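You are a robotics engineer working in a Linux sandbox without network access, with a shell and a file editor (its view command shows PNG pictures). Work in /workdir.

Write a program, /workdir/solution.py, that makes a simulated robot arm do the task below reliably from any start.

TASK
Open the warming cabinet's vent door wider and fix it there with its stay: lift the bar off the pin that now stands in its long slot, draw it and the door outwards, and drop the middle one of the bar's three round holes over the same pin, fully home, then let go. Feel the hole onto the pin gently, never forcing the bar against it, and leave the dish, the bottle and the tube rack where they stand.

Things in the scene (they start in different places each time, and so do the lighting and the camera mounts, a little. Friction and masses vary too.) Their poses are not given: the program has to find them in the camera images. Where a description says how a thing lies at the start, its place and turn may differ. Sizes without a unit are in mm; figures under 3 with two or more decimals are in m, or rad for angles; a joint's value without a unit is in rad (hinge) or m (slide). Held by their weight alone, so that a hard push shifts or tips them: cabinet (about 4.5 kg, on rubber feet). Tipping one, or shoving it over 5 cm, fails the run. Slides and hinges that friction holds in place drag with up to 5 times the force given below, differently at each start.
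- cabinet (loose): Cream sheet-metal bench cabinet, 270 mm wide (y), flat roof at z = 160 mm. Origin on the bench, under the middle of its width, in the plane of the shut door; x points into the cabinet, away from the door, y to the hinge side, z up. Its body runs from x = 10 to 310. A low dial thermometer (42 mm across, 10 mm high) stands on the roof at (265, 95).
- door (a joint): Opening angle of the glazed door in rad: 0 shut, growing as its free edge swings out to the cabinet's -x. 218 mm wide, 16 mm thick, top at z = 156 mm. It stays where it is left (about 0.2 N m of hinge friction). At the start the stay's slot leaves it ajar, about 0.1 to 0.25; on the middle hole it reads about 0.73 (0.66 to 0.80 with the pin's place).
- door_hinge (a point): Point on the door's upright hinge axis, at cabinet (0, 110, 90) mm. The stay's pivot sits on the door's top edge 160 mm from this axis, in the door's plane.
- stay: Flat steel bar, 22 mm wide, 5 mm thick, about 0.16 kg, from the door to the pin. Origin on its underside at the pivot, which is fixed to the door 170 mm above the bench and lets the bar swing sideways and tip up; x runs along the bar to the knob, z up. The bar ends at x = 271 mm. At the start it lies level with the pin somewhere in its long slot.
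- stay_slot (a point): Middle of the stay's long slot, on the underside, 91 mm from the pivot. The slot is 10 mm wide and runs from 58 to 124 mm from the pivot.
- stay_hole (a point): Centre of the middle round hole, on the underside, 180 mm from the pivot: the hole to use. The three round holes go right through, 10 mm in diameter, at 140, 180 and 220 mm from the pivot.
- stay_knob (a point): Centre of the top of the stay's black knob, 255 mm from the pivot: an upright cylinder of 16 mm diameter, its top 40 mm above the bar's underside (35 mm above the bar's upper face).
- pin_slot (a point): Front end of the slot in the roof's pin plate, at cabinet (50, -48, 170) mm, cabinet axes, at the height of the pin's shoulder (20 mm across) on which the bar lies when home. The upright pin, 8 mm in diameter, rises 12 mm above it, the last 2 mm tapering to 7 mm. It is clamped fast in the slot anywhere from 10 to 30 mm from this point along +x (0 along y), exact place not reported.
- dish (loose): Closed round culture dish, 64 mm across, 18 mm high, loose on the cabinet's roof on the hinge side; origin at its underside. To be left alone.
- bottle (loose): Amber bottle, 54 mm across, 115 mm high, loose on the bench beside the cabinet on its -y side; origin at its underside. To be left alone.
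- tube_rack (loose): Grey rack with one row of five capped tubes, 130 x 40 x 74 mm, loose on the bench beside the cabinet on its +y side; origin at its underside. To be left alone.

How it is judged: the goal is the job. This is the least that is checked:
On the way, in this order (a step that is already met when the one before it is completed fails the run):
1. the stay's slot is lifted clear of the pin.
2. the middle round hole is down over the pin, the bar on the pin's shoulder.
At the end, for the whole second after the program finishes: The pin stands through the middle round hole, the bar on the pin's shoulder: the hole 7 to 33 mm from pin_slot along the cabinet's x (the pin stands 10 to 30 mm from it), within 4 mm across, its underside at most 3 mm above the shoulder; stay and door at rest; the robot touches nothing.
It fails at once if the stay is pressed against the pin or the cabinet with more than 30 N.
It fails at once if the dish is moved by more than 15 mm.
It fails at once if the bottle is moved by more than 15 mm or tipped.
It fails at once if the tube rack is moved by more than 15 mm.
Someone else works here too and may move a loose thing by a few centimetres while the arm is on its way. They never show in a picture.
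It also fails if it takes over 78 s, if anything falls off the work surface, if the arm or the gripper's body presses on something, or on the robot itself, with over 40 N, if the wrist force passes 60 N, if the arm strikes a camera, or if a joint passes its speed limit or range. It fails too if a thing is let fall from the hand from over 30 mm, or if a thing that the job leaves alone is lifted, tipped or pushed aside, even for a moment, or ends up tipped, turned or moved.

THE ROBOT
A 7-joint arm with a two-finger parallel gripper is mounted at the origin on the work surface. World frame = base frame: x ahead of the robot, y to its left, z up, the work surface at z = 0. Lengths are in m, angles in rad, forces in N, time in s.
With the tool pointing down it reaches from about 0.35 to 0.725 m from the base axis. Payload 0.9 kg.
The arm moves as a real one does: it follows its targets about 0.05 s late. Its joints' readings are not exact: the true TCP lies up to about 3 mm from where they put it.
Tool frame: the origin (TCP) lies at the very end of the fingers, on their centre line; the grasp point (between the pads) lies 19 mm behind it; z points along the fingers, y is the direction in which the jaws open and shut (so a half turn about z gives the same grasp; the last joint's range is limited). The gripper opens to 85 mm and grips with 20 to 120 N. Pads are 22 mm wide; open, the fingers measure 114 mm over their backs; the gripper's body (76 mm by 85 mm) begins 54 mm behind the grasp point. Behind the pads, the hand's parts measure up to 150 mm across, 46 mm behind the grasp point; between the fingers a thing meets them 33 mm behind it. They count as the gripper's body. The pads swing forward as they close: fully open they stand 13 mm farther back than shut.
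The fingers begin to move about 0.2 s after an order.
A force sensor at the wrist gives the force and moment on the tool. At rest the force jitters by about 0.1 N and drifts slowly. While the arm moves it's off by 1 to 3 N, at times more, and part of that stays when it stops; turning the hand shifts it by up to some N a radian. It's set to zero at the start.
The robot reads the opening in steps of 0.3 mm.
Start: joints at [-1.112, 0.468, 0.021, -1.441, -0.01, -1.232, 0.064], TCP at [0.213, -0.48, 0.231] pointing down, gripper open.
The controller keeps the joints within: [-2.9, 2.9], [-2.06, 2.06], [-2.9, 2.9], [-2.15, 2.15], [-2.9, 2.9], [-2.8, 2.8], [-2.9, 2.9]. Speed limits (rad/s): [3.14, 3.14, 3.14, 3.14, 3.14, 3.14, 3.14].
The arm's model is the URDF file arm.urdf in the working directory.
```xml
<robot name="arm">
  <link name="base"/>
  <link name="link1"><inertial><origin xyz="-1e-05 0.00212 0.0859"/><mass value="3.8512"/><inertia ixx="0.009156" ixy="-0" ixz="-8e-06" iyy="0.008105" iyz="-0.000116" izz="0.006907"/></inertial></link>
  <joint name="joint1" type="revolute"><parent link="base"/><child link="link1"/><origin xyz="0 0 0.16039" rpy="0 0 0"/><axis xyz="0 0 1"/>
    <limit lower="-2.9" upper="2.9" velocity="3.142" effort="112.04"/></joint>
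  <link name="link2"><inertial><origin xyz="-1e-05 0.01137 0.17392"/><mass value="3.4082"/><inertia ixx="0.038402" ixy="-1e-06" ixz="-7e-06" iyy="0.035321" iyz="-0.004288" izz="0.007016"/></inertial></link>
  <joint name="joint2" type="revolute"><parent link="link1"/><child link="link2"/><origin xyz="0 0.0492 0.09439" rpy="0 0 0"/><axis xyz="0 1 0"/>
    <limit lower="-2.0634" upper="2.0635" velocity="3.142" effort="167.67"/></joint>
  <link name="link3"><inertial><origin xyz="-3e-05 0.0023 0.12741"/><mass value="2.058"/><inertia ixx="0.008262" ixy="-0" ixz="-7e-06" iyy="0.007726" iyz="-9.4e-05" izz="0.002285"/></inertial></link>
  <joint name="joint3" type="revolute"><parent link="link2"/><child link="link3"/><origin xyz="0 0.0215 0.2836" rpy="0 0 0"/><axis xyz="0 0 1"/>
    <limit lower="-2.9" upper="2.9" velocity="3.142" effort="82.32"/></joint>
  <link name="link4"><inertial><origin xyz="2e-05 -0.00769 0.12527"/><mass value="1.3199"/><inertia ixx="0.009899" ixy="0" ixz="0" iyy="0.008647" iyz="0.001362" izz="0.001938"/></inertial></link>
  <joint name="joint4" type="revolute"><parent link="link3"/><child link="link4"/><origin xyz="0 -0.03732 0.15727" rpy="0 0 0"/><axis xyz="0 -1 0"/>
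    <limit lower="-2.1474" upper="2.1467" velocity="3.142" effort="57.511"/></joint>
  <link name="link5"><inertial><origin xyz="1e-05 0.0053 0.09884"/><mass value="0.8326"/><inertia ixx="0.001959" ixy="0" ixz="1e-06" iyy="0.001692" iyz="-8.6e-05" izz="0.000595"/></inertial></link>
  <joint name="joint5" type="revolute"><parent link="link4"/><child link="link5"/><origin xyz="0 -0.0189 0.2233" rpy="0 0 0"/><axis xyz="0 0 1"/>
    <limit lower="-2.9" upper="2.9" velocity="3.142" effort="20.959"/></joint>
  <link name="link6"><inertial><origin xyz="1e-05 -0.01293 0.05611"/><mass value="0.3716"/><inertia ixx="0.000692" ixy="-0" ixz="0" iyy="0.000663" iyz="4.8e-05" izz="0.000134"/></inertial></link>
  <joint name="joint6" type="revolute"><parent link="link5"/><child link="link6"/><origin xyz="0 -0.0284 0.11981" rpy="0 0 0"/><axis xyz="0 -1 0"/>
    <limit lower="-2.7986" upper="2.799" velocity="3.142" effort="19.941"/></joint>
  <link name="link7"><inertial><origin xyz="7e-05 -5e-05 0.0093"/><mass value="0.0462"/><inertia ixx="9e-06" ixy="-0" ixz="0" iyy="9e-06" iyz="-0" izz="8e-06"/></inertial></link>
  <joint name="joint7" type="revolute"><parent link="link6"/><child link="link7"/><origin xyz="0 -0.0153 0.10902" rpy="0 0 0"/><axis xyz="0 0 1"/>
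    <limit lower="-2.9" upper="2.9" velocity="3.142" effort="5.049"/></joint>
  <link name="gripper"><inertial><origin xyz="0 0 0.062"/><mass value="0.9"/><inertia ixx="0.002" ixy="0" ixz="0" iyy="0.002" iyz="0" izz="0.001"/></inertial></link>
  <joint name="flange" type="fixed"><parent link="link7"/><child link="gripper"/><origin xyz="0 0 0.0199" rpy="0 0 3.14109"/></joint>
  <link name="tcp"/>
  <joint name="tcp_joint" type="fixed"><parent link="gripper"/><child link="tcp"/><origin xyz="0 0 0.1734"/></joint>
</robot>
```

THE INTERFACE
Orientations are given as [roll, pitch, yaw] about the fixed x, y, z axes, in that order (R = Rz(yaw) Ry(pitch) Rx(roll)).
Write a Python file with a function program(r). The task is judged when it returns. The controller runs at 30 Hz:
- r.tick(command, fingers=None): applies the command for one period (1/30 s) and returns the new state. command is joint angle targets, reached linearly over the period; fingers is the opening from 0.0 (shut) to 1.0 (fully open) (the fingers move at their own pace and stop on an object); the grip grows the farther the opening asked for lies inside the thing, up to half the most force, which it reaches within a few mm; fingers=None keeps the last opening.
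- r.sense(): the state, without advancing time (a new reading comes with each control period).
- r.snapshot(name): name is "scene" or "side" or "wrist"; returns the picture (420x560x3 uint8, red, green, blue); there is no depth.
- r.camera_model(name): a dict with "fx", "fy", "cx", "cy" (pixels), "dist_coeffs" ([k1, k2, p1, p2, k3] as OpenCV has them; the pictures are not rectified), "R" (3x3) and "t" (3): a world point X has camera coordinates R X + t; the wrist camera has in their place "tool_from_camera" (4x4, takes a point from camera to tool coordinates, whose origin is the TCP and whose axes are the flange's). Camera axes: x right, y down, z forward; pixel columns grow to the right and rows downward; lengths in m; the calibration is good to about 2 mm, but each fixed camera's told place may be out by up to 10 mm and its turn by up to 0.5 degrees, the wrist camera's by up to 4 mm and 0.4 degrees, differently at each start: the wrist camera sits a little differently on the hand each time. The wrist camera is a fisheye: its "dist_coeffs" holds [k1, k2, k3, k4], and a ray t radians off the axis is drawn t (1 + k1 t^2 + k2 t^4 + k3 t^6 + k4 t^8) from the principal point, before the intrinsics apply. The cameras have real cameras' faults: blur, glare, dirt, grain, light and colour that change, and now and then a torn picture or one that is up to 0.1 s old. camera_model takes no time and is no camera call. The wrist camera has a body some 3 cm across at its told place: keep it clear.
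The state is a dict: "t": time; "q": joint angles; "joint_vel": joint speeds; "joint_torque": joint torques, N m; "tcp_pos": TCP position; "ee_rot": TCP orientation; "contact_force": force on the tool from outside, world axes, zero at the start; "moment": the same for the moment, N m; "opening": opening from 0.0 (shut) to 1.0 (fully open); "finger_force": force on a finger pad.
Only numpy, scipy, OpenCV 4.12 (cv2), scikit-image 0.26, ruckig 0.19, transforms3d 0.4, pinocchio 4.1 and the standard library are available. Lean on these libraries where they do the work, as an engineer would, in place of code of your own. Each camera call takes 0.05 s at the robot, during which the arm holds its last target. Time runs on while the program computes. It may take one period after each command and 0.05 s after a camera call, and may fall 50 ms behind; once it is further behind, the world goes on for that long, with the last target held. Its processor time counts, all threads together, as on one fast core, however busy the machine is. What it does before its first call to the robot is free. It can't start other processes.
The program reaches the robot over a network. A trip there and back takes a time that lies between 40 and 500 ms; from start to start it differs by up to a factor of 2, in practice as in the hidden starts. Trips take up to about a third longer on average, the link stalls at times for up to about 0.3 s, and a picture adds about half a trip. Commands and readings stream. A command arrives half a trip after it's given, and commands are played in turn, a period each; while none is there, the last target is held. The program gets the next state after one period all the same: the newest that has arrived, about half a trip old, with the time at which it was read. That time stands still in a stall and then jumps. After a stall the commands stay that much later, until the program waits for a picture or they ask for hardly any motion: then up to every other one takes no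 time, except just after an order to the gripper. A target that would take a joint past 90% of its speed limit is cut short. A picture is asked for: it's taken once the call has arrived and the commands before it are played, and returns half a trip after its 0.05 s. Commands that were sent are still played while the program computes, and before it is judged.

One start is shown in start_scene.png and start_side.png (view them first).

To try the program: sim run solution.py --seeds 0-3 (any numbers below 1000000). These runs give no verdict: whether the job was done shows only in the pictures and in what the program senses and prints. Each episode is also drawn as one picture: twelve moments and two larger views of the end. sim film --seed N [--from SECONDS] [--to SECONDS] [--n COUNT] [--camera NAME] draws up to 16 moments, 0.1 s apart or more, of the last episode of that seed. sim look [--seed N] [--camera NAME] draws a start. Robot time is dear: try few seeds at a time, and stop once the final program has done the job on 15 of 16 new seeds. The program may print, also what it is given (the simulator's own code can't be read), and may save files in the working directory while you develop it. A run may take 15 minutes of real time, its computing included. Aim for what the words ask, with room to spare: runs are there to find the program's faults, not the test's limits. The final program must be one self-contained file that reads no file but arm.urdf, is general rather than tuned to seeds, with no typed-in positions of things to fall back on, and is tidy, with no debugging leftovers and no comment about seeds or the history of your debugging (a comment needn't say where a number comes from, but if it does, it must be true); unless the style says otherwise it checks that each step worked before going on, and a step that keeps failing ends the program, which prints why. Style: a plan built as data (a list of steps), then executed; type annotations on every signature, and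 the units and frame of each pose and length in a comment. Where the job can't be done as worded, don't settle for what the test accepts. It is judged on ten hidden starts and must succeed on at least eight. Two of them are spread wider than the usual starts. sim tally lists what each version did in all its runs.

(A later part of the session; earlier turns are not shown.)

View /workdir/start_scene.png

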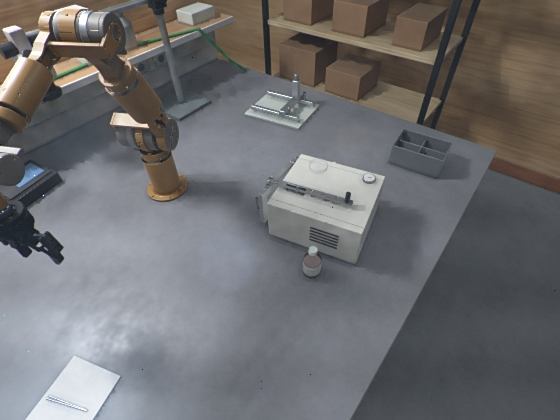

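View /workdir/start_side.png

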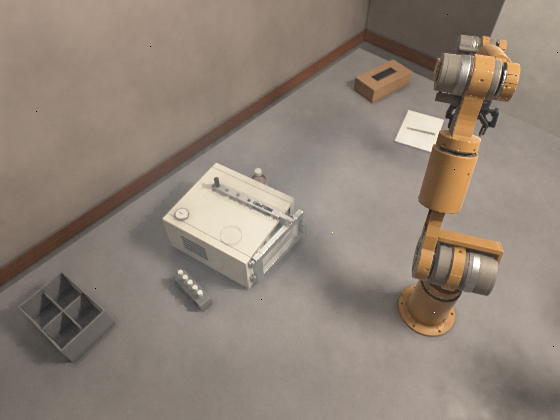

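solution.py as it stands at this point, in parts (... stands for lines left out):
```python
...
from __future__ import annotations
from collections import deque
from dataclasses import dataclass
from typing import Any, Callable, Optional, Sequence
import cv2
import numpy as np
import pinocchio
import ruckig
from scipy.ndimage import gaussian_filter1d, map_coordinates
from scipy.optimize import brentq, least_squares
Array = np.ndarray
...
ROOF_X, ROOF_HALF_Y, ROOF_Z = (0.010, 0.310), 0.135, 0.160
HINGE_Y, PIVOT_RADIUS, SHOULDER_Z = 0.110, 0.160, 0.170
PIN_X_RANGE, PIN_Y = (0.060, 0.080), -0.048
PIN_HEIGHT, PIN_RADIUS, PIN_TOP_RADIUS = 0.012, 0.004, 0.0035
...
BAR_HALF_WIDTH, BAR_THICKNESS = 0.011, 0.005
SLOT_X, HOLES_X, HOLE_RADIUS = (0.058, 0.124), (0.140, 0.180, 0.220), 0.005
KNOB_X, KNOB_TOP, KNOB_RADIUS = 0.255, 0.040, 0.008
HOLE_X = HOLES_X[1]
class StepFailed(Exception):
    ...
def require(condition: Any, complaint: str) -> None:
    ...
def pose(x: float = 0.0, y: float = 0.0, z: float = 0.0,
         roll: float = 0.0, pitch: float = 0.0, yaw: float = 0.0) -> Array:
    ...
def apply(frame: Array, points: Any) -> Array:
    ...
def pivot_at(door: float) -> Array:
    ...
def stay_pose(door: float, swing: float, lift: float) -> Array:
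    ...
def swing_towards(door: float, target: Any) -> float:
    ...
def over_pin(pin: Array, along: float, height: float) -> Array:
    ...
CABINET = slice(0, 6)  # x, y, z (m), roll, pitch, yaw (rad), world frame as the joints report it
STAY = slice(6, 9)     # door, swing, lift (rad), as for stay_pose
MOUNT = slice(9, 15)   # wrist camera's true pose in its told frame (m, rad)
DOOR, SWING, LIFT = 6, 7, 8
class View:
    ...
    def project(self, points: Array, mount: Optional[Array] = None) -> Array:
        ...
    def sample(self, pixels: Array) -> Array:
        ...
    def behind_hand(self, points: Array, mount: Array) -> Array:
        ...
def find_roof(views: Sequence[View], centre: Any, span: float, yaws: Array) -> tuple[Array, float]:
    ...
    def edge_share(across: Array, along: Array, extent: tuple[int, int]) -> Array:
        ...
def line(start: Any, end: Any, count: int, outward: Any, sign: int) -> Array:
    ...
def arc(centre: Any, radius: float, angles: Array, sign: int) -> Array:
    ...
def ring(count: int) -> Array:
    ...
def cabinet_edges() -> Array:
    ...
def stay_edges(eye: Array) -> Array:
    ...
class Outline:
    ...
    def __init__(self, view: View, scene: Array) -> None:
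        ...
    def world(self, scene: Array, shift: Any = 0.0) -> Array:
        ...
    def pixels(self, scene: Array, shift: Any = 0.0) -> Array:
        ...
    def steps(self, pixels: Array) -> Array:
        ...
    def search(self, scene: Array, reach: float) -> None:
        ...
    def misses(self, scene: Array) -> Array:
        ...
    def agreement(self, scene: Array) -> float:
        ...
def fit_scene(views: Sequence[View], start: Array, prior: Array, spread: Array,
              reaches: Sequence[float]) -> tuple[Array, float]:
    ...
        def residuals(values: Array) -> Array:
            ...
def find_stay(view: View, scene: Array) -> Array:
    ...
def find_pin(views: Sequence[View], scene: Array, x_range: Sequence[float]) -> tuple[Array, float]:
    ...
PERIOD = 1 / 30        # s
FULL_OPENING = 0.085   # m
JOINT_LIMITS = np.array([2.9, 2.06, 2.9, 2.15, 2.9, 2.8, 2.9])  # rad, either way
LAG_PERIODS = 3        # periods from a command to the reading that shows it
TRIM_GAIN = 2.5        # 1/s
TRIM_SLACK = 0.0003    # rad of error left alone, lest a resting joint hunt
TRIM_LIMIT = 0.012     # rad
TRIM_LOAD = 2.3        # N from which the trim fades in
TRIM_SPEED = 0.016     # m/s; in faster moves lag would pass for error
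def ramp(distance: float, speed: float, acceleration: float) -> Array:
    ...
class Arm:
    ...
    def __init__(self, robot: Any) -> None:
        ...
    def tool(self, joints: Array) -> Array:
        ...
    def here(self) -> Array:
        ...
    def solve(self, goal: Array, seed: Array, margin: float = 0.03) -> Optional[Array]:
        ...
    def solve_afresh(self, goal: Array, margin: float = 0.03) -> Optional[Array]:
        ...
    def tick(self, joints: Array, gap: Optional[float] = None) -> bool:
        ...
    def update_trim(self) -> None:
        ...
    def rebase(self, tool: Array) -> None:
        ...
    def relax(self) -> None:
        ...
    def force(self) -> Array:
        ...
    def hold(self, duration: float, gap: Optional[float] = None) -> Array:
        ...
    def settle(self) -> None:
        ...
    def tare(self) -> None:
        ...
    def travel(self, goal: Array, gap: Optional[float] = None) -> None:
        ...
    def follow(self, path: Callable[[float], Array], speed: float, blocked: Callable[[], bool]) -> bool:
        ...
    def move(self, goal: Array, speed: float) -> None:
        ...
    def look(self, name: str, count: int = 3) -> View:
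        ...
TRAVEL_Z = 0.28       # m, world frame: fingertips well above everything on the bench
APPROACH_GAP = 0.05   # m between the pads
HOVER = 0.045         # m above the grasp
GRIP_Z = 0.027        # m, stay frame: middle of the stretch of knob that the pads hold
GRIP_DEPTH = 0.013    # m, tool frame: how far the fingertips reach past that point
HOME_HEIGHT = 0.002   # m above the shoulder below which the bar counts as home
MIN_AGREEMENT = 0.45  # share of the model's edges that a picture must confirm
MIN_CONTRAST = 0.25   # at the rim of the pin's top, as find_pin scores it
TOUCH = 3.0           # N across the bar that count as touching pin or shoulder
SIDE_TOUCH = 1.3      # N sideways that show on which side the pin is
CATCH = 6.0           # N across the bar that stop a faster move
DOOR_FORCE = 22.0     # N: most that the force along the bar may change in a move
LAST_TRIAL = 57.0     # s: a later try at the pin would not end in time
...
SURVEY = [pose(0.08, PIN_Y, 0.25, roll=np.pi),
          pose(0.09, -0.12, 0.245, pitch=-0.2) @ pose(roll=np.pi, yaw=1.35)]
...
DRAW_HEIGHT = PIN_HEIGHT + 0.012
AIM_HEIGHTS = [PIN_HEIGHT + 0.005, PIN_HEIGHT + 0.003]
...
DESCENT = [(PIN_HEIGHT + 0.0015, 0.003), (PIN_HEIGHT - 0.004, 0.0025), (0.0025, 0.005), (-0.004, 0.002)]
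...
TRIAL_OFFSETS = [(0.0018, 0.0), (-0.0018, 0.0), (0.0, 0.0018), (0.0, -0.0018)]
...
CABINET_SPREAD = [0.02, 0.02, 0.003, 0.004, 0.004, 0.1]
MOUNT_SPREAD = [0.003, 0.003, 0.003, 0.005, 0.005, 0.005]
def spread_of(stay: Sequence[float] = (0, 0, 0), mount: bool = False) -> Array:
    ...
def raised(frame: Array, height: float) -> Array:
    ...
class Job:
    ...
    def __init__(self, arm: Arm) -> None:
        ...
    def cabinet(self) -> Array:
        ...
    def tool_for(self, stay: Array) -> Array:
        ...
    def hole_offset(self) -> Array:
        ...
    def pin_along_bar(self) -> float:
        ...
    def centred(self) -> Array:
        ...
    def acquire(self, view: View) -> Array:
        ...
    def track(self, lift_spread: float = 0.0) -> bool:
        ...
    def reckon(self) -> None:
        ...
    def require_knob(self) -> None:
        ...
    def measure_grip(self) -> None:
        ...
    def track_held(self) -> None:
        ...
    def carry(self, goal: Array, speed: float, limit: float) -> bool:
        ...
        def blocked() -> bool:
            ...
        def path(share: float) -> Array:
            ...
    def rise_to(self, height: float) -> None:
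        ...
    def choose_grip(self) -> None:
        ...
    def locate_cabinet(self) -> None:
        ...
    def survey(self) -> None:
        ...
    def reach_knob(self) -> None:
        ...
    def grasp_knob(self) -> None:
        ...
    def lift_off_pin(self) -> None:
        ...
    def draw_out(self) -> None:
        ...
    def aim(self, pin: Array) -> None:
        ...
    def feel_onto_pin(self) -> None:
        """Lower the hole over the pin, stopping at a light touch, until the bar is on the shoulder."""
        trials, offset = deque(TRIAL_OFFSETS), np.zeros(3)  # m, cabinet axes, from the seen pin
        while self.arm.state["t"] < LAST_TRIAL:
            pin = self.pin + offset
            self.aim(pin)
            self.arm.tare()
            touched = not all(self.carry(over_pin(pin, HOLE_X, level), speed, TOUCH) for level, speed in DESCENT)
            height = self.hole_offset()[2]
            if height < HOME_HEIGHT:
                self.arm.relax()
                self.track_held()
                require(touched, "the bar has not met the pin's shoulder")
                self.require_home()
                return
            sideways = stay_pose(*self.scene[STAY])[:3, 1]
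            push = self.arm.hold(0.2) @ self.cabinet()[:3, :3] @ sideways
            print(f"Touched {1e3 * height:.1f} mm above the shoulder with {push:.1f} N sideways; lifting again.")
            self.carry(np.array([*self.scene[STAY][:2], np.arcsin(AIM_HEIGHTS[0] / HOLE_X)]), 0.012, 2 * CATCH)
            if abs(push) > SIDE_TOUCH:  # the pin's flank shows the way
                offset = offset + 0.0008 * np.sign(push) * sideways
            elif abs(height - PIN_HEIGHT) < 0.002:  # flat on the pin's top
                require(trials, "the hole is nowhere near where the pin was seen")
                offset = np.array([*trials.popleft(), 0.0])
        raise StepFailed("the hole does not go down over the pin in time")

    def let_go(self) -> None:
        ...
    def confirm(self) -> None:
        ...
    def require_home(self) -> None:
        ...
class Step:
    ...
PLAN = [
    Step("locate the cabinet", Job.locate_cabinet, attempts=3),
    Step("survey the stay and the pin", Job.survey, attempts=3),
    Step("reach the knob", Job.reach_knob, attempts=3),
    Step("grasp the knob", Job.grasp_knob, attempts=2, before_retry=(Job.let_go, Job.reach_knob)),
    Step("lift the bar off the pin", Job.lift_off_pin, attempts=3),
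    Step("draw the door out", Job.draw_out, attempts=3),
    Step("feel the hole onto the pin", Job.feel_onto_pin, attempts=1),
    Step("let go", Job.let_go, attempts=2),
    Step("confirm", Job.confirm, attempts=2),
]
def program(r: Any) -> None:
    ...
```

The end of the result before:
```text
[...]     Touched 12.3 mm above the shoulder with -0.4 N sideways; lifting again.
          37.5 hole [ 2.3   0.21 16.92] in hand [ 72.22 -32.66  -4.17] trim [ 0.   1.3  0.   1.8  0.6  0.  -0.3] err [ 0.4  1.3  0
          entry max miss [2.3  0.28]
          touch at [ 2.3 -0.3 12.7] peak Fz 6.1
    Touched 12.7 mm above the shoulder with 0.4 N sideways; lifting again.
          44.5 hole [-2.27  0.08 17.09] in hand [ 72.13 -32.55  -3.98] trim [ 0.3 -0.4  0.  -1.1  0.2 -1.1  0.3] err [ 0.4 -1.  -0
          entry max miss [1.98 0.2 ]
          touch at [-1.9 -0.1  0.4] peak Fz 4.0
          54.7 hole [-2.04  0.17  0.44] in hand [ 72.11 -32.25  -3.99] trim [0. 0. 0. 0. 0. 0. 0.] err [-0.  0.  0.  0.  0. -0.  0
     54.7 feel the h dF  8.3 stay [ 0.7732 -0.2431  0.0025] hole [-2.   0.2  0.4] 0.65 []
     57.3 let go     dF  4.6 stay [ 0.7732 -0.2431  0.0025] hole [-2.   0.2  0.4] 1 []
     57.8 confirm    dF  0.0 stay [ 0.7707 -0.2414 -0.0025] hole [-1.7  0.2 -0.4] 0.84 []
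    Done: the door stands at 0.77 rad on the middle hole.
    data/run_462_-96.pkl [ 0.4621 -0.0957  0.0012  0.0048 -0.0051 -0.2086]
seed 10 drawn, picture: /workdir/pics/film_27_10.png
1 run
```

```bash
cd /workdir; python3 - <<'E'
exec(open('dev/ed.py').read())
rep("            if height < HOME_HEIGHT:\n","            if height < HOME_HEIGHT:\n                self.pin = pin\n")
save()
E
sed -n '1,90p;285,$p' solution.py | head -c 29500
```

```bash
cd /workdir; sleep 1; tail -n 130 solution.py; awk 'length>120' solution.py; python3 -m pyflakes solution.py
```

```text
"""Open the warming cabinet's door wider and fix it on the stay's middle hole.

Frames (lengths in m, angles in rad, forces in N, times in s; poses are 4x4 matrices):
  world    the robot's base: x ahead, y left, z up from the bench
  cabinet  on the bench under the shut door: x into the cabinet, y to the hinge side, z up
  stay     on the bar's underside at its pivot: x along the bar to the knob, z up
  tool     at the fingertips: z along the fingers, y across the jaws, x to the camera's side
"""
from __future__ import annotations

from collections import deque
from dataclasses import dataclass
from typing import Any, Callable, Optional, Sequence

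import cv2
import numpy as np
import pinocchio
import ruckig
from scipy.ndimage import gaussian_filter1d, map_coordinates
from scipy.optimize import brentq, least_squares

Array = np.ndarray
cv2.setNumThreads(1)

# Cabinet (m, cabinet frame).
ROOF_X, ROOF_HALF_Y, ROOF_Z = (0.010, 0.310), 0.135, 0.160
HINGE_Y, PIVOT_RADIUS, SHOULDER_Z = 0.110, 0.160, 0.170
PIN_X_RANGE, PIN_Y = (0.060, 0.080), -0.048
PIN_HEIGHT, PIN_RADIUS, PIN_TOP_RADIUS = 0.012, 0.004, 0.0035

# Stay (m, stay frame).
BAR_HALF_WIDTH, BAR_THICKNESS = 0.011, 0.005
SLOT_X, HOLES_X, HOLE_RADIUS = (0.058, 0.124), (0.140, 0.180, 0.220), 0.005
KNOB_X, KNOB_TOP, KNOB_RADIUS = 0.255, 0.040, 0.008
HOLE_X = HOLES_X[1]


class StepFailed(Exception):
    """A step did not reach what it was meant to; the message says why."""


def require(condition: Any, complaint: str) -> None:
    """Fail the step unless the condition holds."""
    if not condition:
        raise StepFailed(complaint)


# ---------------------------------------------------------------- geometry

def pose(x: float = 0.0, y: float = 0.0, z: float = 0.0,
         roll: float = 0.0, pitch: float = 0.0, yaw: float = 0.0) -> Array:
    """Pose from a position (m) and fixed-axis angles (rad), in the caller's frame."""
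    matrix = np.eye(4)
    matrix[:3, :3] = pinocchio.rpy.rpyToMatrix(float(roll), float(pitch), float(yaw))
    matrix[:3, 3] = x, y, z
    return matrix


def apply(frame: Array, points: Any) -> Array:
    """Points (m) given in `frame`, expressed in that frame's parent."""
    return np.asarray(points) @ frame[:3, :3].T + frame[:3, 3]


def pivot_at(door: float) -> Array:
    """The stay's pivot (m, cabinet frame) at a door angle (rad)."""
    return np.array([-PIVOT_RADIUS * np.sin(door), HINGE_Y - PIVOT_RADIUS * np.cos(door), SHOULDER_Z])


def stay_pose(door: float, swing: float, lift: float) -> Array:
    """The stay in the cabinet frame, from the door's angle and the bar's heading and tilt (rad)."""
    return pose(*pivot_at(door), pitch=-lift, yaw=swing)


def swing_towards(door: float, target: Any) -> float:
    """The heading (rad, cabinet frame) that lays the bar over a point (m, cabinet frame)."""
    pivot = pivot_at(door)
    return float(np.arctan2(target[1] - pivot[1], target[0] - pivot[0]))


def over_pin(pin: Array, along: float, height: float) -> Array:
    """Door, swing and lift (rad) that put the bar's point `along` m from the pivot
    `height` m above the shoulder of the pin (m, cabinet frame)."""
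    lift = np.arcsin(height / along)
    door = brentq(lambda angle: np.linalg.norm((pin - pivot_at(angle))[:2]) - along * np.cos(lift), -0.3, 1.4)
    return np.array([door, swing_towards(door, pin), lift])


# ---------------------------------------------------------------- vision

# A scene estimate is one vector with these parts.
    def agreement(self, scene: Array) -> float:
        """Share of the samples lying on an edge, for the cabinet or the stay, whichever is less."""
        hits = (np.abs(self.misses(scene)) < 1.0) & (self.weights > 0.1)
        return float(min(hits[part].sum() / max(part.sum(), 1) for part in (self.on_stay, ~self.on_stay)))


def fit_scene(views: Sequence[View], start: Array, prior: Array, spread: Array,
              reaches: Sequence[float]) -> tuple[Array, float]:
    """Fit the scene vector to the edges in wrist pictures, searching `reaches` pixels in turn.

    `spread` is how far each part may lie from `prior` (m, rad); 0 keeps it at `start`.
    Returns the scene and the worst picture's agreement with it.
    """
    scene, free = start.copy(), spread > 0
    for reach in reaches:
        outlines = [Outline(view, scene) for view in views]
        for outline in outlines:
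            outline.search(scene, reach)
        scale = reach / 4  # pixels; larger misses count as outliers

        def residuals(values: Array) -> Array:
            trial = scene.copy()
            trial[free] = prior[free] + values * spread[free]
            misses = [outline.misses(trial) / scale for outline in outlines]
            return np.concatenate([values, *(0.7 * outline.weights * miss / (1 + miss ** 2) ** 0.4
                                             for outline, miss in zip(outlines, misses))])

        values = least_squares(residuals, (scene - prior)[free] / spread[free], x_scale="jac",
                               ftol=1e-3, max_nfev=6).x
        scene[free] = prior[free] + values * spread[free]
    return scene, min(outline.agreement(scene) for outline in outlines)


def find_stay(view: View, scene: Array) -> Array:
    """The scene with the door angle and heading at which a level bar best fits a wrist picture."""
    trial = scene.copy()
    trial[STAY] = 0.17, 0.0, 0.0
    outline = Outline(view, trial)
    best = (-np.inf, trial)
    for door in np.arange(0.0, 0.40, 0.006):
        for offset in np.arange(-0.004, 0.0041, 0.001):  # m, of the bar from the pin, cabinet y
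            trial[STAY] = door, swing_towards(door, (np.mean(PIN_X_RANGE), PIN_Y + offset)), 0.0
            score = np.clip(outline.steps(outline.pixels(trial))[outline.on_stay], -15, 15).sum()
            if score > best[0]:
                best = (score, trial.copy())
    return best[1]


def find_pin(views: Sequence[View], scene: Array, x_range: Sequence[float]) -> tuple[Array, float]:
    """The pin's top: the bright disc in the slot, within `x_range` (m, cabinet frame), that
    the wrist pictures agree on. Returns its centre (m, cabinet frame) and the contrast at its rim."""
    x, y = np.meshgrid(np.arange(*x_range, 0.0002), PIN_Y + np.arange(-0.0016, 0.0017, 0.0002))
    centres = np.stack([x.ravel(), y.ravel(), np.full(x.size, SHOULDER_Z + PIN_HEIGHT)], axis=1)
    spokes = arc((0, 0, 0), 1.0, ring(16), 0)[:, :3]
    cabinet, mount = pose(*scene[CABINET]), pose(*scene[MOUNT])
    score = np.zeros(len(centres))
    for view in views:
        inner, outer = (view.sample(view.project(apply(cabinet, centres[:, None] + radius * spokes), mount))
                        for radius in (PIN_TOP_RADIUS - 0.0007, PIN_TOP_RADIUS + 0.0007))
        score += np.tanh(np.log((inner + 10) / (outer + 10)) / 0.4).mean(axis=1) / len(views)
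    best = centres[score.argmax()]
    return np.array([best[0], PIN_Y, best[2]]), float(score.max())  # the plate's slot fixes the pin's y


# ---------------------------------------------------------------- arm

PERIOD = 1 / 30        # s
FULL_OPENING = 0.085   # m
JOINT_LIMITS = np.array([2.9, 2.06, 2.9, 2.15, 2.9, 2.8, 2.9])  # rad, either way
LAG_PERIODS = 3        # periods from a command to the reading that shows it
TRIM_GAIN = 2.5        # 1/s
TRIM_SLACK = 0.0003    # rad of error left alone, lest a resting joint hunt
TRIM_LIMIT = 0.012     # rad
TRIM_LOAD = 2.3        # N from which the trim fades in
TRIM_SPEED = 0.016     # m/s; in faster moves lag would pass for error


def ramp(distance: float, speed: float, acceleration: float) -> Array:
    """The share of `distance` covered after each period of a smooth move (any one unit, per s)."""
    request = ruckig.InputParameter(1)
    request.current_position, request.target_position = [0.0], [max(distance, 1e-6)]
    request.max_velocity, request.max_acceleration, request.max_jerk = [speed], [acceleration], [6 * acceleration]
    trajectory = ruckig.Trajectory(1)
    ruckig.Ruckig(1).calculate(request, trajectory)
    times = np.minimum(np.arange(PERIOD, trajectory.duration + PERIOD, PERIOD), trajectory.duration)
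    return np.array([trajectory.at_time(t)[0][0] for t in times]) / request.target_position[0]


class Arm:
    """Kinematics, guarded moves and pictures.

    Under an outside load, joint friction leaves the arm some millimetres off its target.
    In slow, loaded moves the joints' errors are therefore integrated into a trim on the commands.
    """

    def __init__(self, robot: Any) -> None:
        self.model = pinocchio.buildModelFromUrdf("arm.urdf")
        self.data = self.model.createData()
        self.tcp = self.model.getFrameId("tcp")
        self.robot = robot
        self.state = robot.sense()
        self.target = np.array(self.state["q"])  # rad, where the joints should be
        self.recent = deque([self.target], maxlen=LAG_PERIODS + 1)
        self.trim = np.zeros(7)      # rad, added to the target
        self.zero = np.zeros(3)      # N, world frame: the reading at the last tare
        self.unloaded = np.zeros(3)  # N, world frame: the reading at the last tare with an empty hand

    def tool(self, joints: Array) -> Array:
        """The tool's pose (world frame) at joint angles (rad)."""
        pinocchio.framesForwardKinematics(self.model, self.data, joints)
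        return self.data.oMf[self.tcp].homogeneous.copy()

    def here(self) -> Array:
        """The tool's pose (world frame) by the newest joint readings."""
        return self.tool(np.array(self.state["q"]))

    def solve(self, goal: Array, seed: Array, margin: float = 0.03) -> Optional[Array]:
        """Joint angles (rad) for a tool pose (world frame), keeping joint 3 as in `seed`;
        None if it is out of reach or within `margin` rad of a limit or of a straight elbow."""
        joints, free = seed.copy(), [0, 1, 3, 4, 5, 6]
        for _ in range(60):
            now = self.tool(joints)
            error = np.concatenate([goal[:3, 3] - now[:3, 3], pinocchio.log3(goal[:3, :3] @ now[:3, :3].T)])
            if np.abs(error).max() < 1e-6:
                allowed = np.all(np.abs(joints) < JOINT_LIMITS - margin) and joints[3] < -0.3 - margin
                return joints if allowed else None
            jacobian = pinocchio.computeFrameJacobian(self.model, self.data, joints, self.tcp,
                                                      pinocchio.LOCAL_WORLD_ALIGNED)[:, free]
            step = np.linalg.lstsq(jacobian, error, rcond=1e-4)[0]
            joints[free] += step * min(1.0, 0.3 / np.abs(step).max())
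        return None

    def solve_afresh(self, goal: Array, margin: float = 0.03) -> Optional[Array]:
        """As `solve`, from an elbow-up posture facing the goal (world frame)."""
        bearing = np.arctan2(goal[1, 3], goal[0, 3])
        turn = (bearing - np.arctan2(goal[1, 0], goal[0, 0]) + np.pi) % (2 * np.pi) - np.pi
        return self.solve(goal, np.array([bearing, 0.6, 0.0, -1.25, 0.0, -1.25, turn]), margin)

    def tick(self, joints: Array, gap: Optional[float] = None) -> bool:
        """Command joint angles (rad), and perhaps the pads' gap (m), for one period.

        Returns whether a fresh reading came.
        """
        self.target, before = joints, self.state["t"]
        self.recent.append(joints)
        self.state = self.robot.tick(joints + self.trim, None if gap is None else gap / FULL_OPENING)
        return self.state["t"] > before

    def update_trim(self) -> None:
        """Integrate the joints' errors for one period if the tool is loaded; else let the trim fade."""
        error = self.recent[0] - self.state["q"]
        error -= np.clip(error, -TRIM_SLACK, TRIM_SLACK)
        loaded = np.clip(np.linalg.norm(self.state["contact_force"] - self.unloaded) - TRIM_LOAD, 0.0, 1.0)
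        rate = loaded * TRIM_GAIN * error - (1 - loaded) * self.trim
        self.trim = np.clip(self.trim + PERIOD * rate, -TRIM_LIMIT, TRIM_LIMIT)

    def rebase(self, tool: Array) -> None:
        """Make a nearby tool pose (world frame) the target without a jump in the commands."""
        joints = self.solve(tool, self.target)
        require(joints is not None, "the hand is at the end of the arm's reach")
        self.trim, self.target = np.clip(self.trim + self.target - joints, -TRIM_LIMIT, TRIM_LIMIT), joints
        self.recent.extend([joints] * self.recent.maxlen)

    def relax(self) -> None:
        """Stay where the arm is and fade the trim out."""
        self.target = np.array(self.state["q"])
        for trim in np.linspace(self.trim, np.zeros(7), 8):
            self.trim = trim
            self.tick(self.target)

    def force(self) -> Array:
        """Force on the tool since the last `tare` (N, world frame)."""
        return self.state["contact_force"] - self.zero

    def hold(self, duration: float, gap: Optional[float] = None) -> Array:
        """Stand still for `duration` s; returns the mean force meanwhile (N, world frame)."""
        forces = []
        for _ in range(round(duration / PERIOD)):
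            self.tick(self.target, gap)
            forces.append(self.force())
        return np.mean(forces, axis=0)

    def settle(self) -> None:
        """Wait, for up to 1.5 s, until fresh readings show the arm at rest."""
        readings: deque[Array] = deque(maxlen=6)
        for _ in range(round(1.5 / PERIOD)):
            if self.tick(self.target):
                readings.append(np.array(self.state["q"]))
            if len(readings) == readings.maxlen and np.ptp(readings, axis=0).max() < 0.0003:
                return

    def tare(self) -> None:
        """Take the present force as zero."""
        self.zero = self.zero + self.hold(0.2)
        if self.state["finger_force"] < 1.0:
            self.unloaded = self.zero

    def travel(self, goal: Array, gap: Optional[float] = None) -> None:
        """Move through free space to a tool pose (world frame), setting the pads' gap (m)."""
        start, end = self.target, self.solve_afresh(goal)
        if end is None:
            raise StepFailed(f"the tool cannot reach {np.round(goal[:3, 3], 3)}")
        for share in ramp(np.abs(end - start).max(), 1.3, 2.5):
            self.tick(start + share * (end - start), gap)
        self.settle()

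    def follow(self, path: Callable[[float], Array], speed: float, blocked: Callable[[], bool]) -> bool:
        """Follow `path` (0 to 1, giving tool poses in the world frame) at `speed` m/s.

        If `blocked` says so on the way, goes back to where that was felt and returns False.
        """
        length = np.linalg.norm(path(1.0)[:3, 3] - path(0.0)[:3, 3])
        course = [self.target]
        for share in ramp(length, speed, 0.15):
            course.append(self.solve(path(share), course[-1]))
            if course[-1] is None:
                raise StepFailed("the path leaves the arm's reach")
        for joints in course[1:] + course[-1:] * LAG_PERIODS:
            if self.tick(joints) and speed < TRIM_SPEED:
                self.update_trim()
            if blocked():
                self.tick(np.array(self.state["q"]))
                self.settle()
                return False
        return True

    def move(self, goal: Array, speed: float) -> None:
        """Move the empty hand straight to a tool pose (world frame) at `speed` m/s."""
        start, end = pinocchio.SE3(self.tool(self.target)), pinocchio.SE3(goal)
        self.tare()
        require(self.follow(lambda share: pinocchio.SE3.Interpolate(start, end, share).homogeneous, speed,
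                            lambda: np.linalg.norm(self.force()) > 8.0), "the hand met something")
        self.settle()

    def look(self, name: str, count: int = 3) -> View:
        """The median of `count` pictures, which leaves out a torn or stale one."""
        pictures = [self.robot.snapshot(name).astype(np.float32).mean(axis=2) for _ in range(count)]
        grey, model = np.median(pictures, axis=0), self.robot.camera_model(name)
        self.state = self.robot.sense()
        if name == "wrist":
            return View(grey, model, self.here() @ model["tool_from_camera"], self.state["opening"] * FULL_OPENING)
        world_in_camera = np.eye(4)
        world_in_camera[:3, :3], world_in_camera[:3, 3] = model["R"], model["t"]
        return View(grey, model, np.linalg.inv(world_in_camera))


# ---------------------------------------------------------------- the job

TRAVEL_Z = 0.28       # m, world frame: fingertips well above everything on the bench
APPROACH_GAP = 0.05   # m between the pads
HOVER = 0.045         # m above the grasp
GRIP_Z = 0.027        # m, stay frame: middle of the stretch of knob that the pads hold
GRIP_DEPTH = 0.013    # m, tool frame: how far the fingertips reach past that point
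HOME_HEIGHT = 0.002   # m above the shoulder below which the bar counts as home
MIN_AGREEMENT = 0.45  # share of the model's edges that a picture must confirm
MIN_CONTRAST = 0.25   # at the rim of the pin's top, as find_pin scores it
TOUCH = 3.0           # N across the bar that count as touching pin or shoulder
SIDE_TOUCH = 1.3      # N sideways that show on which side the pin is
CATCH = 6.0           # N across the bar that stop a faster move
DOOR_FORCE = 22.0     # N: most that the force along the bar may change in a move
LAST_TRIAL = 57.0     # s: a later try at the pin would not end in time

# Tool poses (cabinet frame) for the survey; the differing turns reveal how the camera is mounted.
SURVEY = [pose(0.08, PIN_Y, 0.25, roll=np.pi),
          pose(0.09, -0.12, 0.245, pitch=-0.2) @ pose(roll=np.pi, yaw=1.35)]
# Heights of the hole (m above the shoulder): while drawing, and at each look on the way down.
DRAW_HEIGHT = PIN_HEIGHT + 0.012
AIM_HEIGHTS = [PIN_HEIGHT + 0.005, PIN_HEIGHT + 0.003]
# The way down, as height (m above the shoulder) and speed (m/s): slow at the pin's top and at the shoulder.
DESCENT = [(PIN_HEIGHT + 0.0015, 0.003), (PIN_HEIGHT - 0.004, 0.0025), (0.0025, 0.005), (-0.004, 0.002)]
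# Where to aim (m, cabinet x and y from the seen pin), in turn, should the bar land on the pin's top.
TRIAL_OFFSETS = [(0.0018, 0.0), (-0.0018, 0.0), (0.0, 0.0018), (0.0, -0.0018)]

# How far each part of the scene may differ from what was believed (m, rad).
CABINET_SPREAD = [0.02, 0.02, 0.003, 0.004, 0.004, 0.1]
MOUNT_SPREAD = [0.003, 0.003, 0.003, 0.005, 0.005, 0.005]


def spread_of(stay: Sequence[float] = (0, 0, 0), mount: bool = False) -> Array:
    """A spread for `fit_scene` (m, rad): the cabinet is always free, the rest as asked."""
    return np.concatenate([CABINET_SPREAD, stay, np.multiply(MOUNT_SPREAD, mount)])


def raised(frame: Array, height: float) -> Array:
    """A pose (world frame) moved up by `height` m."""
    return pose(z=height) @ frame


class Job:
    """What is known of the scene, and the steps that act on it."""

    def __init__(self, arm: Arm) -> None:
        self.arm = arm
        self.scene = np.zeros(15)
        self.pin = np.zeros(3)  # m, cabinet frame: centre of the pin's top
        self.grip = np.eye(4)   # the tool's pose in the stay frame

    def cabinet(self) -> Array:
        """The cabinet's pose (world frame)."""
        return pose(*self.scene[CABINET])

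    def tool_for(self, stay: Array) -> Array:
        """The tool's pose (world frame) that holds the stay at door, swing and lift (rad)."""
        return self.cabinet() @ stay_pose(*stay) @ self.grip

    def hole_offset(self) -> Array:
        """The middle hole from the middle of the pin's shoulder (m, cabinet axes)."""
        return apply(stay_pose(*self.scene[STAY]), [HOLE_X, 0, 0]) - [*self.pin[:2], SHOULDER_Z]

    def pin_along_bar(self) -> float:
        """The pin's distance from the stay's pivot (m)."""
        return float(np.linalg.norm((self.pin - pivot_at(self.scene[DOOR]))[:2]))

    def centred(self) -> Array:
        """Door, swing and lift (rad) as now, but with the pin midway across the slot."""
        return np.array([self.scene[DOOR], swing_towards(self.scene[DOOR], self.pin), self.scene[LIFT]])

    def acquire(self, view: View) -> Array:
        """The scene with cabinet and level stay found anew in a wrist picture, even if they were moved."""
        middle = apply(self.cabinet(), [np.mean(ROOF_X), 0, 0])
        guess = self.scene.copy()
        rough, _ = find_roof([view], middle, 0.56, self.scene[CABINET][5] + np.arange(-0.3, 0.31, 0.025))
        guess[CABINET][[0, 1, 5]] = rough[[0, 1, 5]]
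        scene, _ = fit_scene([view], guess, guess, spread_of(), (6, 3))
        scene = find_stay(view, scene)
        guess[STAY] = scene[STAY]
        scene, agreement = fit_scene([view], scene, guess, spread_of((0.1, 0.1, 0)), (3, 2))
        require(agreement > MIN_AGREEMENT, "the wrist camera does not show the cabinet and its stay")
        return scene

    def track(self, lift_spread: float = 0.0) -> bool:
        """Correct the scene from new wrist pictures, the bar's tilt only within `lift_spread` rad.

        Returns False, and changes nothing, if the pictures do not fit the scene.
        """
        for reaches in ((3, 2, 2), (6, 4, 3, 2)):
            scene, agreement = fit_scene([self.arm.look("wrist")], self.scene, self.scene,
                                         spread_of((0.03, 0.03, lift_spread)), reaches)
            if agreement > MIN_AGREEMENT:
                self.scene = scene
                return True
        return False

    def reckon(self) -> None:
        """Work out the held stay's angles from where the hand is."""
        place = self.arm.here()[:3, 3]
        self.scene[STAY] = least_squares(lambda stay: 1e3 * (self.tool_for(stay)[:3, 3] - place),
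                                         self.scene[STAY]).x

    def require_knob(self) -> None:
        """Fail unless the jaws are pressing on something as wide as the knob."""
        gap = self.arm.state["opening"] * FULL_OPENING
        require(abs(gap - 2 * KNOB_RADIUS) < 0.004 and self.arm.state["finger_force"] > 10,
                f"the jaws stand at {1e3 * gap:.1f} mm without holding the knob")

    def measure_grip(self) -> None:
        """See how the stay lies in the hand, its tilt being known already."""
        self.require_knob()
        if not self.track():
            print("The pictures are unclear; going by the joint readings.")
        self.grip = np.linalg.inv(self.cabinet() @ stay_pose(*self.scene[STAY])) @ self.arm.here()

    def track_held(self) -> None:
        """Come to rest and update the held stay: its tilt from the joints, the rest by sight."""
        self.arm.settle()
        self.reckon()
        self.measure_grip()

    def carry(self, goal: Array, speed: float, limit: float) -> bool:
        """Take the held stay to door, swing and lift (rad) at `speed` m/s, the hand turning with it.

        The door's friction acts along the line from the pivot to the grip, so force across that
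        line is contact: beyond `limit` N the move stops and False is returned.
        """
        def blocked() -> bool:
            axis = self.arm.here()[:3, :3] @ self.grip[:3, :3].T @ [KNOB_X, 0, GRIP_Z]
            axis /= np.linalg.norm(axis)
            force = self.arm.force()
            return bool(np.linalg.norm(np.cross(force, axis)) > limit or abs(force @ axis) > DOOR_FORCE)

        def path(share: float) -> Array:
            return self.tool_for(start + share * (goal - start))

        start = self.scene[STAY].copy()
        self.arm.rebase(path(0.0))
        arrived = self.arm.follow(path, speed, blocked)
        if arrived:
            self.scene[STAY] = goal
        else:
            self.reckon()
        return arrived

    def rise_to(self, height: float) -> None:
        """Move the empty hand straight up to `height` m (world frame) if it is lower."""
        tool = self.arm.tool(self.arm.target)
        if tool[2, 3] < height - 0.005:
            self.arm.move(raised(tool, height - tool[2, 3]), 0.08)

    def choose_grip(self) -> None:
        """The grip with the camera most nearly over the pin that the arm can keep all the way.

        The hand leans about its jaws' axis, which adds reach and leaves the pads flat on the knob.
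        """
        level = np.array([*self.centred()[:2], 0.0])
        stays = [level, level + [0, 0, 0.25], over_pin(self.pin, HOLE_X, 0.02), over_pin(self.pin, HOLE_X, 0.0)]
        for lean in (0.25, 0.4, 0.55):
            for turn in np.arange(2.7, 1.8, -0.1):
                self.grip = (pose(KNOB_X, 0, GRIP_Z, roll=np.pi, yaw=turn)
                             @ pose(pitch=-lean) @ pose(z=GRIP_DEPTH))
                tools = [raised(self.tool_for(level), HOVER), *map(self.tool_for, stays)]
                solutions = [self.arm.solve_afresh(tool, margin=0.12) for tool in tools]
                if all(joints is not None and joints[6] < 0 for joints in solutions):
                    return
        raise StepFailed("the knob is out of the arm's reach")

    # The steps. Each raises StepFailed unless it has seen or felt that it worked.

    def locate_cabinet(self) -> None:
        """Find the cabinet roughly with the fixed cameras; its door faces the arm's side of the bench."""
        views = [self.arm.look(name, 1) for name in ("scene", "side")]
        self.scene[CABINET], seen = find_roof(views, (0.6, 0.0), 1.2, np.radians(np.arange(-65, 66, 2.5)))
        require(seen > 0.45, "the fixed cameras do not show the cabinet")
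        self.rise_to(TRAVEL_Z)

    def survey(self) -> None:
        """Measure cabinet, stay, pin and the camera's mount together from three sides."""
        self.scene[MOUNT] = 0.0
        self.pin = np.array([np.mean(PIN_X_RANGE), PIN_Y, SHOULDER_Z + PIN_HEIGHT])
        views = []
        for viewpoint in SURVEY:
            self.arm.travel(self.cabinet() @ viewpoint, APPROACH_GAP)
            views.append(self.arm.look("wrist"))
            self.scene = self.acquire(views[-1])
        self.choose_grip()
        self.arm.travel(raised(self.tool_for(self.centred()), HOVER))
        views.append(self.arm.look("wrist"))
        prior = self.scene.copy()
        prior[CABINET][2:5] = 0.0
        self.scene, agreement = fit_scene(views, self.scene, prior, spread_of((0.1, 0.1, 0), mount=True),
                                          (10, 7, 5, 3, 2, 2))
        shift = max(np.linalg.norm((self.acquire(view) - self.scene)[:2]) for view in views)
        require(agreement > MIN_AGREEMENT and shift < 0.0025, "the cabinet has moved between the pictures")
        self.pin, contrast = find_pin(views, self.scene, np.add(PIN_X_RANGE, (-0.004, 0.004)))
        require(contrast > MIN_CONTRAST, "the pin cannot be made out in the slot")

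    def reach_knob(self) -> None:
        """Lower the open jaws round the knob and centre them by sight."""
        self.rise_to(self.tool_for(self.centred())[2, 3] + HOVER)
        self.scene = self.acquire(self.arm.look("wrist"))
        self.choose_grip()
        self.arm.travel(raised(self.tool_for(self.centred()), HOVER))
        for _ in range(3):
            self.arm.move(self.tool_for(self.centred()), 0.04)
            view = self.arm.look("wrist")
            self.scene = self.acquire(view)
            miss = np.linalg.norm(self.tool_for(self.centred())[:3, 3] - self.arm.here()[:3, 3])
            if miss < 0.0012:
                # The hole will be aimed from this side, so the pin is best measured from here too.
                pin, contrast = find_pin([view], self.scene, self.pin[0] + np.array([-0.001, 0.001]))
                if contrast > MIN_CONTRAST:
                    self.pin = pin
                return
            require(miss < 0.008, "the knob has moved")
        raise StepFailed("the jaws do not centre on the knob")

    def grasp_knob(self) -> None:
        """Close slowly, giving way sideways so that the bar is not levered against the pin."""
        self.arm.tare()
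        self.arm.hold(0.6, gap=2 * KNOB_RADIUS + 0.010)
        for gap in np.arange(2 * KNOB_RADIUS + 0.010, 2 * KNOB_RADIUS - 0.006, -0.0003):
            tool = self.arm.tool(self.arm.target)
            push = self.arm.force() @ tool[:3, 1]
            give = np.clip(3e-5 * (push - np.clip(push, -1.0, 1.0)), -2e-4, 2e-4)  # m per period
            joints = self.arm.solve(tool @ pose(y=give), self.arm.target)
            self.arm.tick(self.arm.target if joints is None else joints, gap)
        self.arm.hold(0.5)
        self.scene[STAY] = self.centred()
        self.measure_grip()

    def lift_off_pin(self) -> None:
        """Tip the bar up until its slot is clear of the pin."""
        arm = self.arm
        # Joint 2 has the most friction: unless it starts first, the hand dips and presses the bar down.
        for joints in np.linspace(arm.target, arm.target - [0, 0.005, 0, 0, 0, 0, 0], 12):
            arm.tick(joints)
        arm.settle()
        arm.tare()
        self.reckon()
        roomy = SLOT_X[1] - PIN_RADIUS - 0.004  # m: tipping brings the slot's far end towards the pin
        if self.pin_along_bar() > roomy:
            require(self.carry(over_pin(self.pin, roomy, 0.002), 0.008, CATCH), "the door does not give")
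        nearest = min(self.pin_along_bar(), np.mean(SLOT_X)) - PIN_RADIUS
        goal = np.array([*self.centred()[:2], np.arctan((PIN_HEIGHT + 0.005) / nearest)])
        arrived = self.carry(goal, 0.015, CATCH)
        self.track_held()
        require(arrived, "the bar catches as it is lifted")
        require(nearest * np.tan(self.scene[LIFT]) > PI
```

```text
        self.arm.hold(0.6, gap=2 * KNOB_RADIUS + 0.010)
        for gap in np.arange(2 * KNOB_RADIUS + 0.010, 2 * KNOB_RADIUS - 0.006, -0.0003):
            tool = self.arm.tool(self.arm.target)
            push = self.arm.force() @ tool[:3, 1]
            give = np.clip(3e-5 * (push - np.clip(push, -1.0, 1.0)), -2e-4, 2e-4)  # m per period
            joints = self.arm.solve(tool @ pose(y=give), self.arm.target)
            self.arm.tick(self.arm.target if joints is None else joints, gap)
        self.arm.hold(0.5)
        self.scene[STAY] = self.centred()
        self.measure_grip()

    def lift_off_pin(self) -> None:
        """Tip the bar up until its slot is clear of the pin."""
        arm = self.arm
        # Joint 2 has the most friction: unless it starts first, the hand dips and presses the bar down.
        for joints in np.linspace(arm.target, arm.target - [0, 0.005, 0, 0, 0, 0, 0], 12):
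            arm.tick(joints)
        arm.settle()
        arm.tare()
        self.reckon()
        roomy = SLOT_X[1] - PIN_RADIUS - 0.004  # m: tipping brings the slot's far end towards the pin
        if self.pin_along_bar() > roomy:
            require(self.carry(over_pin(self.pin, roomy, 0.002), 0.008, CATCH), "the door does not give")
        nearest = min(self.pin_along_bar(), np.mean(SLOT_X)) - PIN_RADIUS
        goal = np.array([*self.centred()[:2], np.arctan((PIN_HEIGHT + 0.005) / nearest)])
        arrived = self.carry(goal, 0.015, CATCH)
        self.track_held()
        require(arrived, "the bar catches as it is lifted")
        require(nearest * np.tan(self.scene[LIFT]) > PIN_HEIGHT + 0.002, "the bar has not cleared the pin")

    def draw_out(self) -> None:
        """Draw bar and door outwards until the middle hole is above the pin."""
        self.arm.tare()
        arrived = self.carry(over_pin(self.pin, HOLE_X, DRAW_HEIGHT), 0.03, CATCH)
        self.track_held()
        require(arrived, "the door does not give")
        require(np.linalg.norm(self.hole_offset()[:2]) < 0.005, "the middle hole has not come to the pin")

    def aim(self, pin: Array) -> None:
        """Bring the hole just above the pin (m, cabinet frame), correcting by sight on the way down."""
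        for height in AIM_HEIGHTS:
            self.arm.tare()
            self.carry(over_pin(pin, HOLE_X, height), 0.005, CATCH)
            self.track_held()
            if np.linalg.norm((self.hole_offset() + self.pin - pin)[:2]) < 0.0008:
                return

    def feel_onto_pin(self) -> None:
        """Lower the hole over the pin, stopping at a light touch, until the bar is on the shoulder."""
        trials, offset = deque(TRIAL_OFFSETS), np.zeros(3)  # m, cabinet axes, from the seen pin
        while self.arm.state["t"] < LAST_TRIAL:
            pin = self.pin + offset
            self.aim(pin)
            self.arm.tare()
            touched = not all(self.carry(over_pin(pin, HOLE_X, level), speed, TOUCH) for level, speed in DESCENT)
            height = self.hole_offset()[2]
            if height < HOME_HEIGHT:
                self.pin = pin
                self.arm.relax()
                self.track_held()
                require(touched, "the bar has not met the pin's shoulder")
                self.require_home()
                return
            sideways = stay_pose(*self.scene[STAY])[:3, 1]
            push = self.arm.hold(0.2) @ self.cabinet()[:3, :3] @ sideways
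            print(f"Touched {1e3 * height:.1f} mm above the shoulder with {push:.1f} N sideways; lifting again.")
            self.carry(np.array([*self.scene[STAY][:2], np.arcsin(AIM_HEIGHTS[0] / HOLE_X)]), 0.012, 2 * CATCH)
            if abs(push) > SIDE_TOUCH:  # the pin's flank shows the way
                offset = offset + 0.0008 * np.sign(push) * sideways
            elif abs(height - PIN_HEIGHT) < 0.002:  # flat on the pin's top
                require(trials, "the hole is nowhere near where the pin was seen")
                offset = np.array([*trials.popleft(), 0.0])
        raise StepFailed("the hole does not go down over the pin in time")

    def let_go(self) -> None:
        """Open the jaws and rise clear of the knob."""
        self.arm.hold(0.8, gap=APPROACH_GAP)
        require(self.arm.state["opening"] * FULL_OPENING > 0.03, "the jaws have not opened")
        self.rise_to(self.arm.here()[2, 3] + HOVER)

    def confirm(self) -> None:
        """See that the released bar has stayed home."""
        require(self.track(lift_spread=0.05), "the stay is not seen where it was left")
        self.require_home()

    def require_home(self) -> None:
        """Fail unless the middle hole is round the pin with the bar on its shoulder."""
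        offset = self.hole_offset()
        require(np.linalg.norm(offset[:2]) < 0.003 and offset[2] < HOME_HEIGHT,
                f"the hole is {np.round(1e3 * offset, 1)} mm from home")


@dataclass(frozen=True)
class Step:
    """One entry of the plan."""
    name: str
    action: Callable[[Job], None]
    attempts: int
    before_retry: Sequence[Callable[[Job], None]] = ()


PLAN = [
    Step("locate the cabinet", Job.locate_cabinet, attempts=3),
    Step("survey the stay and the pin", Job.survey, attempts=3),
    Step("reach the knob", Job.reach_knob, attempts=3),
    Step("grasp the knob", Job.grasp_knob, attempts=2, before_retry=(Job.let_go, Job.reach_knob)),
    Step("lift the bar off the pin", Job.lift_off_pin, attempts=3),
    Step("draw the door out", Job.draw_out, attempts=3),
    Step("feel the hole onto the pin", Job.feel_onto_pin, attempts=1),
    Step("let go", Job.let_go, attempts=2),
    Step("confirm", Job.confirm, attempts=2),
]


def program(r: Any) -> None:
    """Execute the plan; a step that keeps failing ends it."""
    job = Job(Arm(r))
    for step in PLAN:
        for attempt in range(step.attempts):
            try:
                for prepare in step.before_retry if attempt else ():
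                    prepare(job)
                step.action(job)
                break
            except StepFailed as failure:
                print(f"'{step.name}' failed: {failure}.")
        else:
            print("Giving up.")
            return
    print(f"Done: the door stands at {job.scene[DOOR]:.2f} rad on the middle hole.")
```

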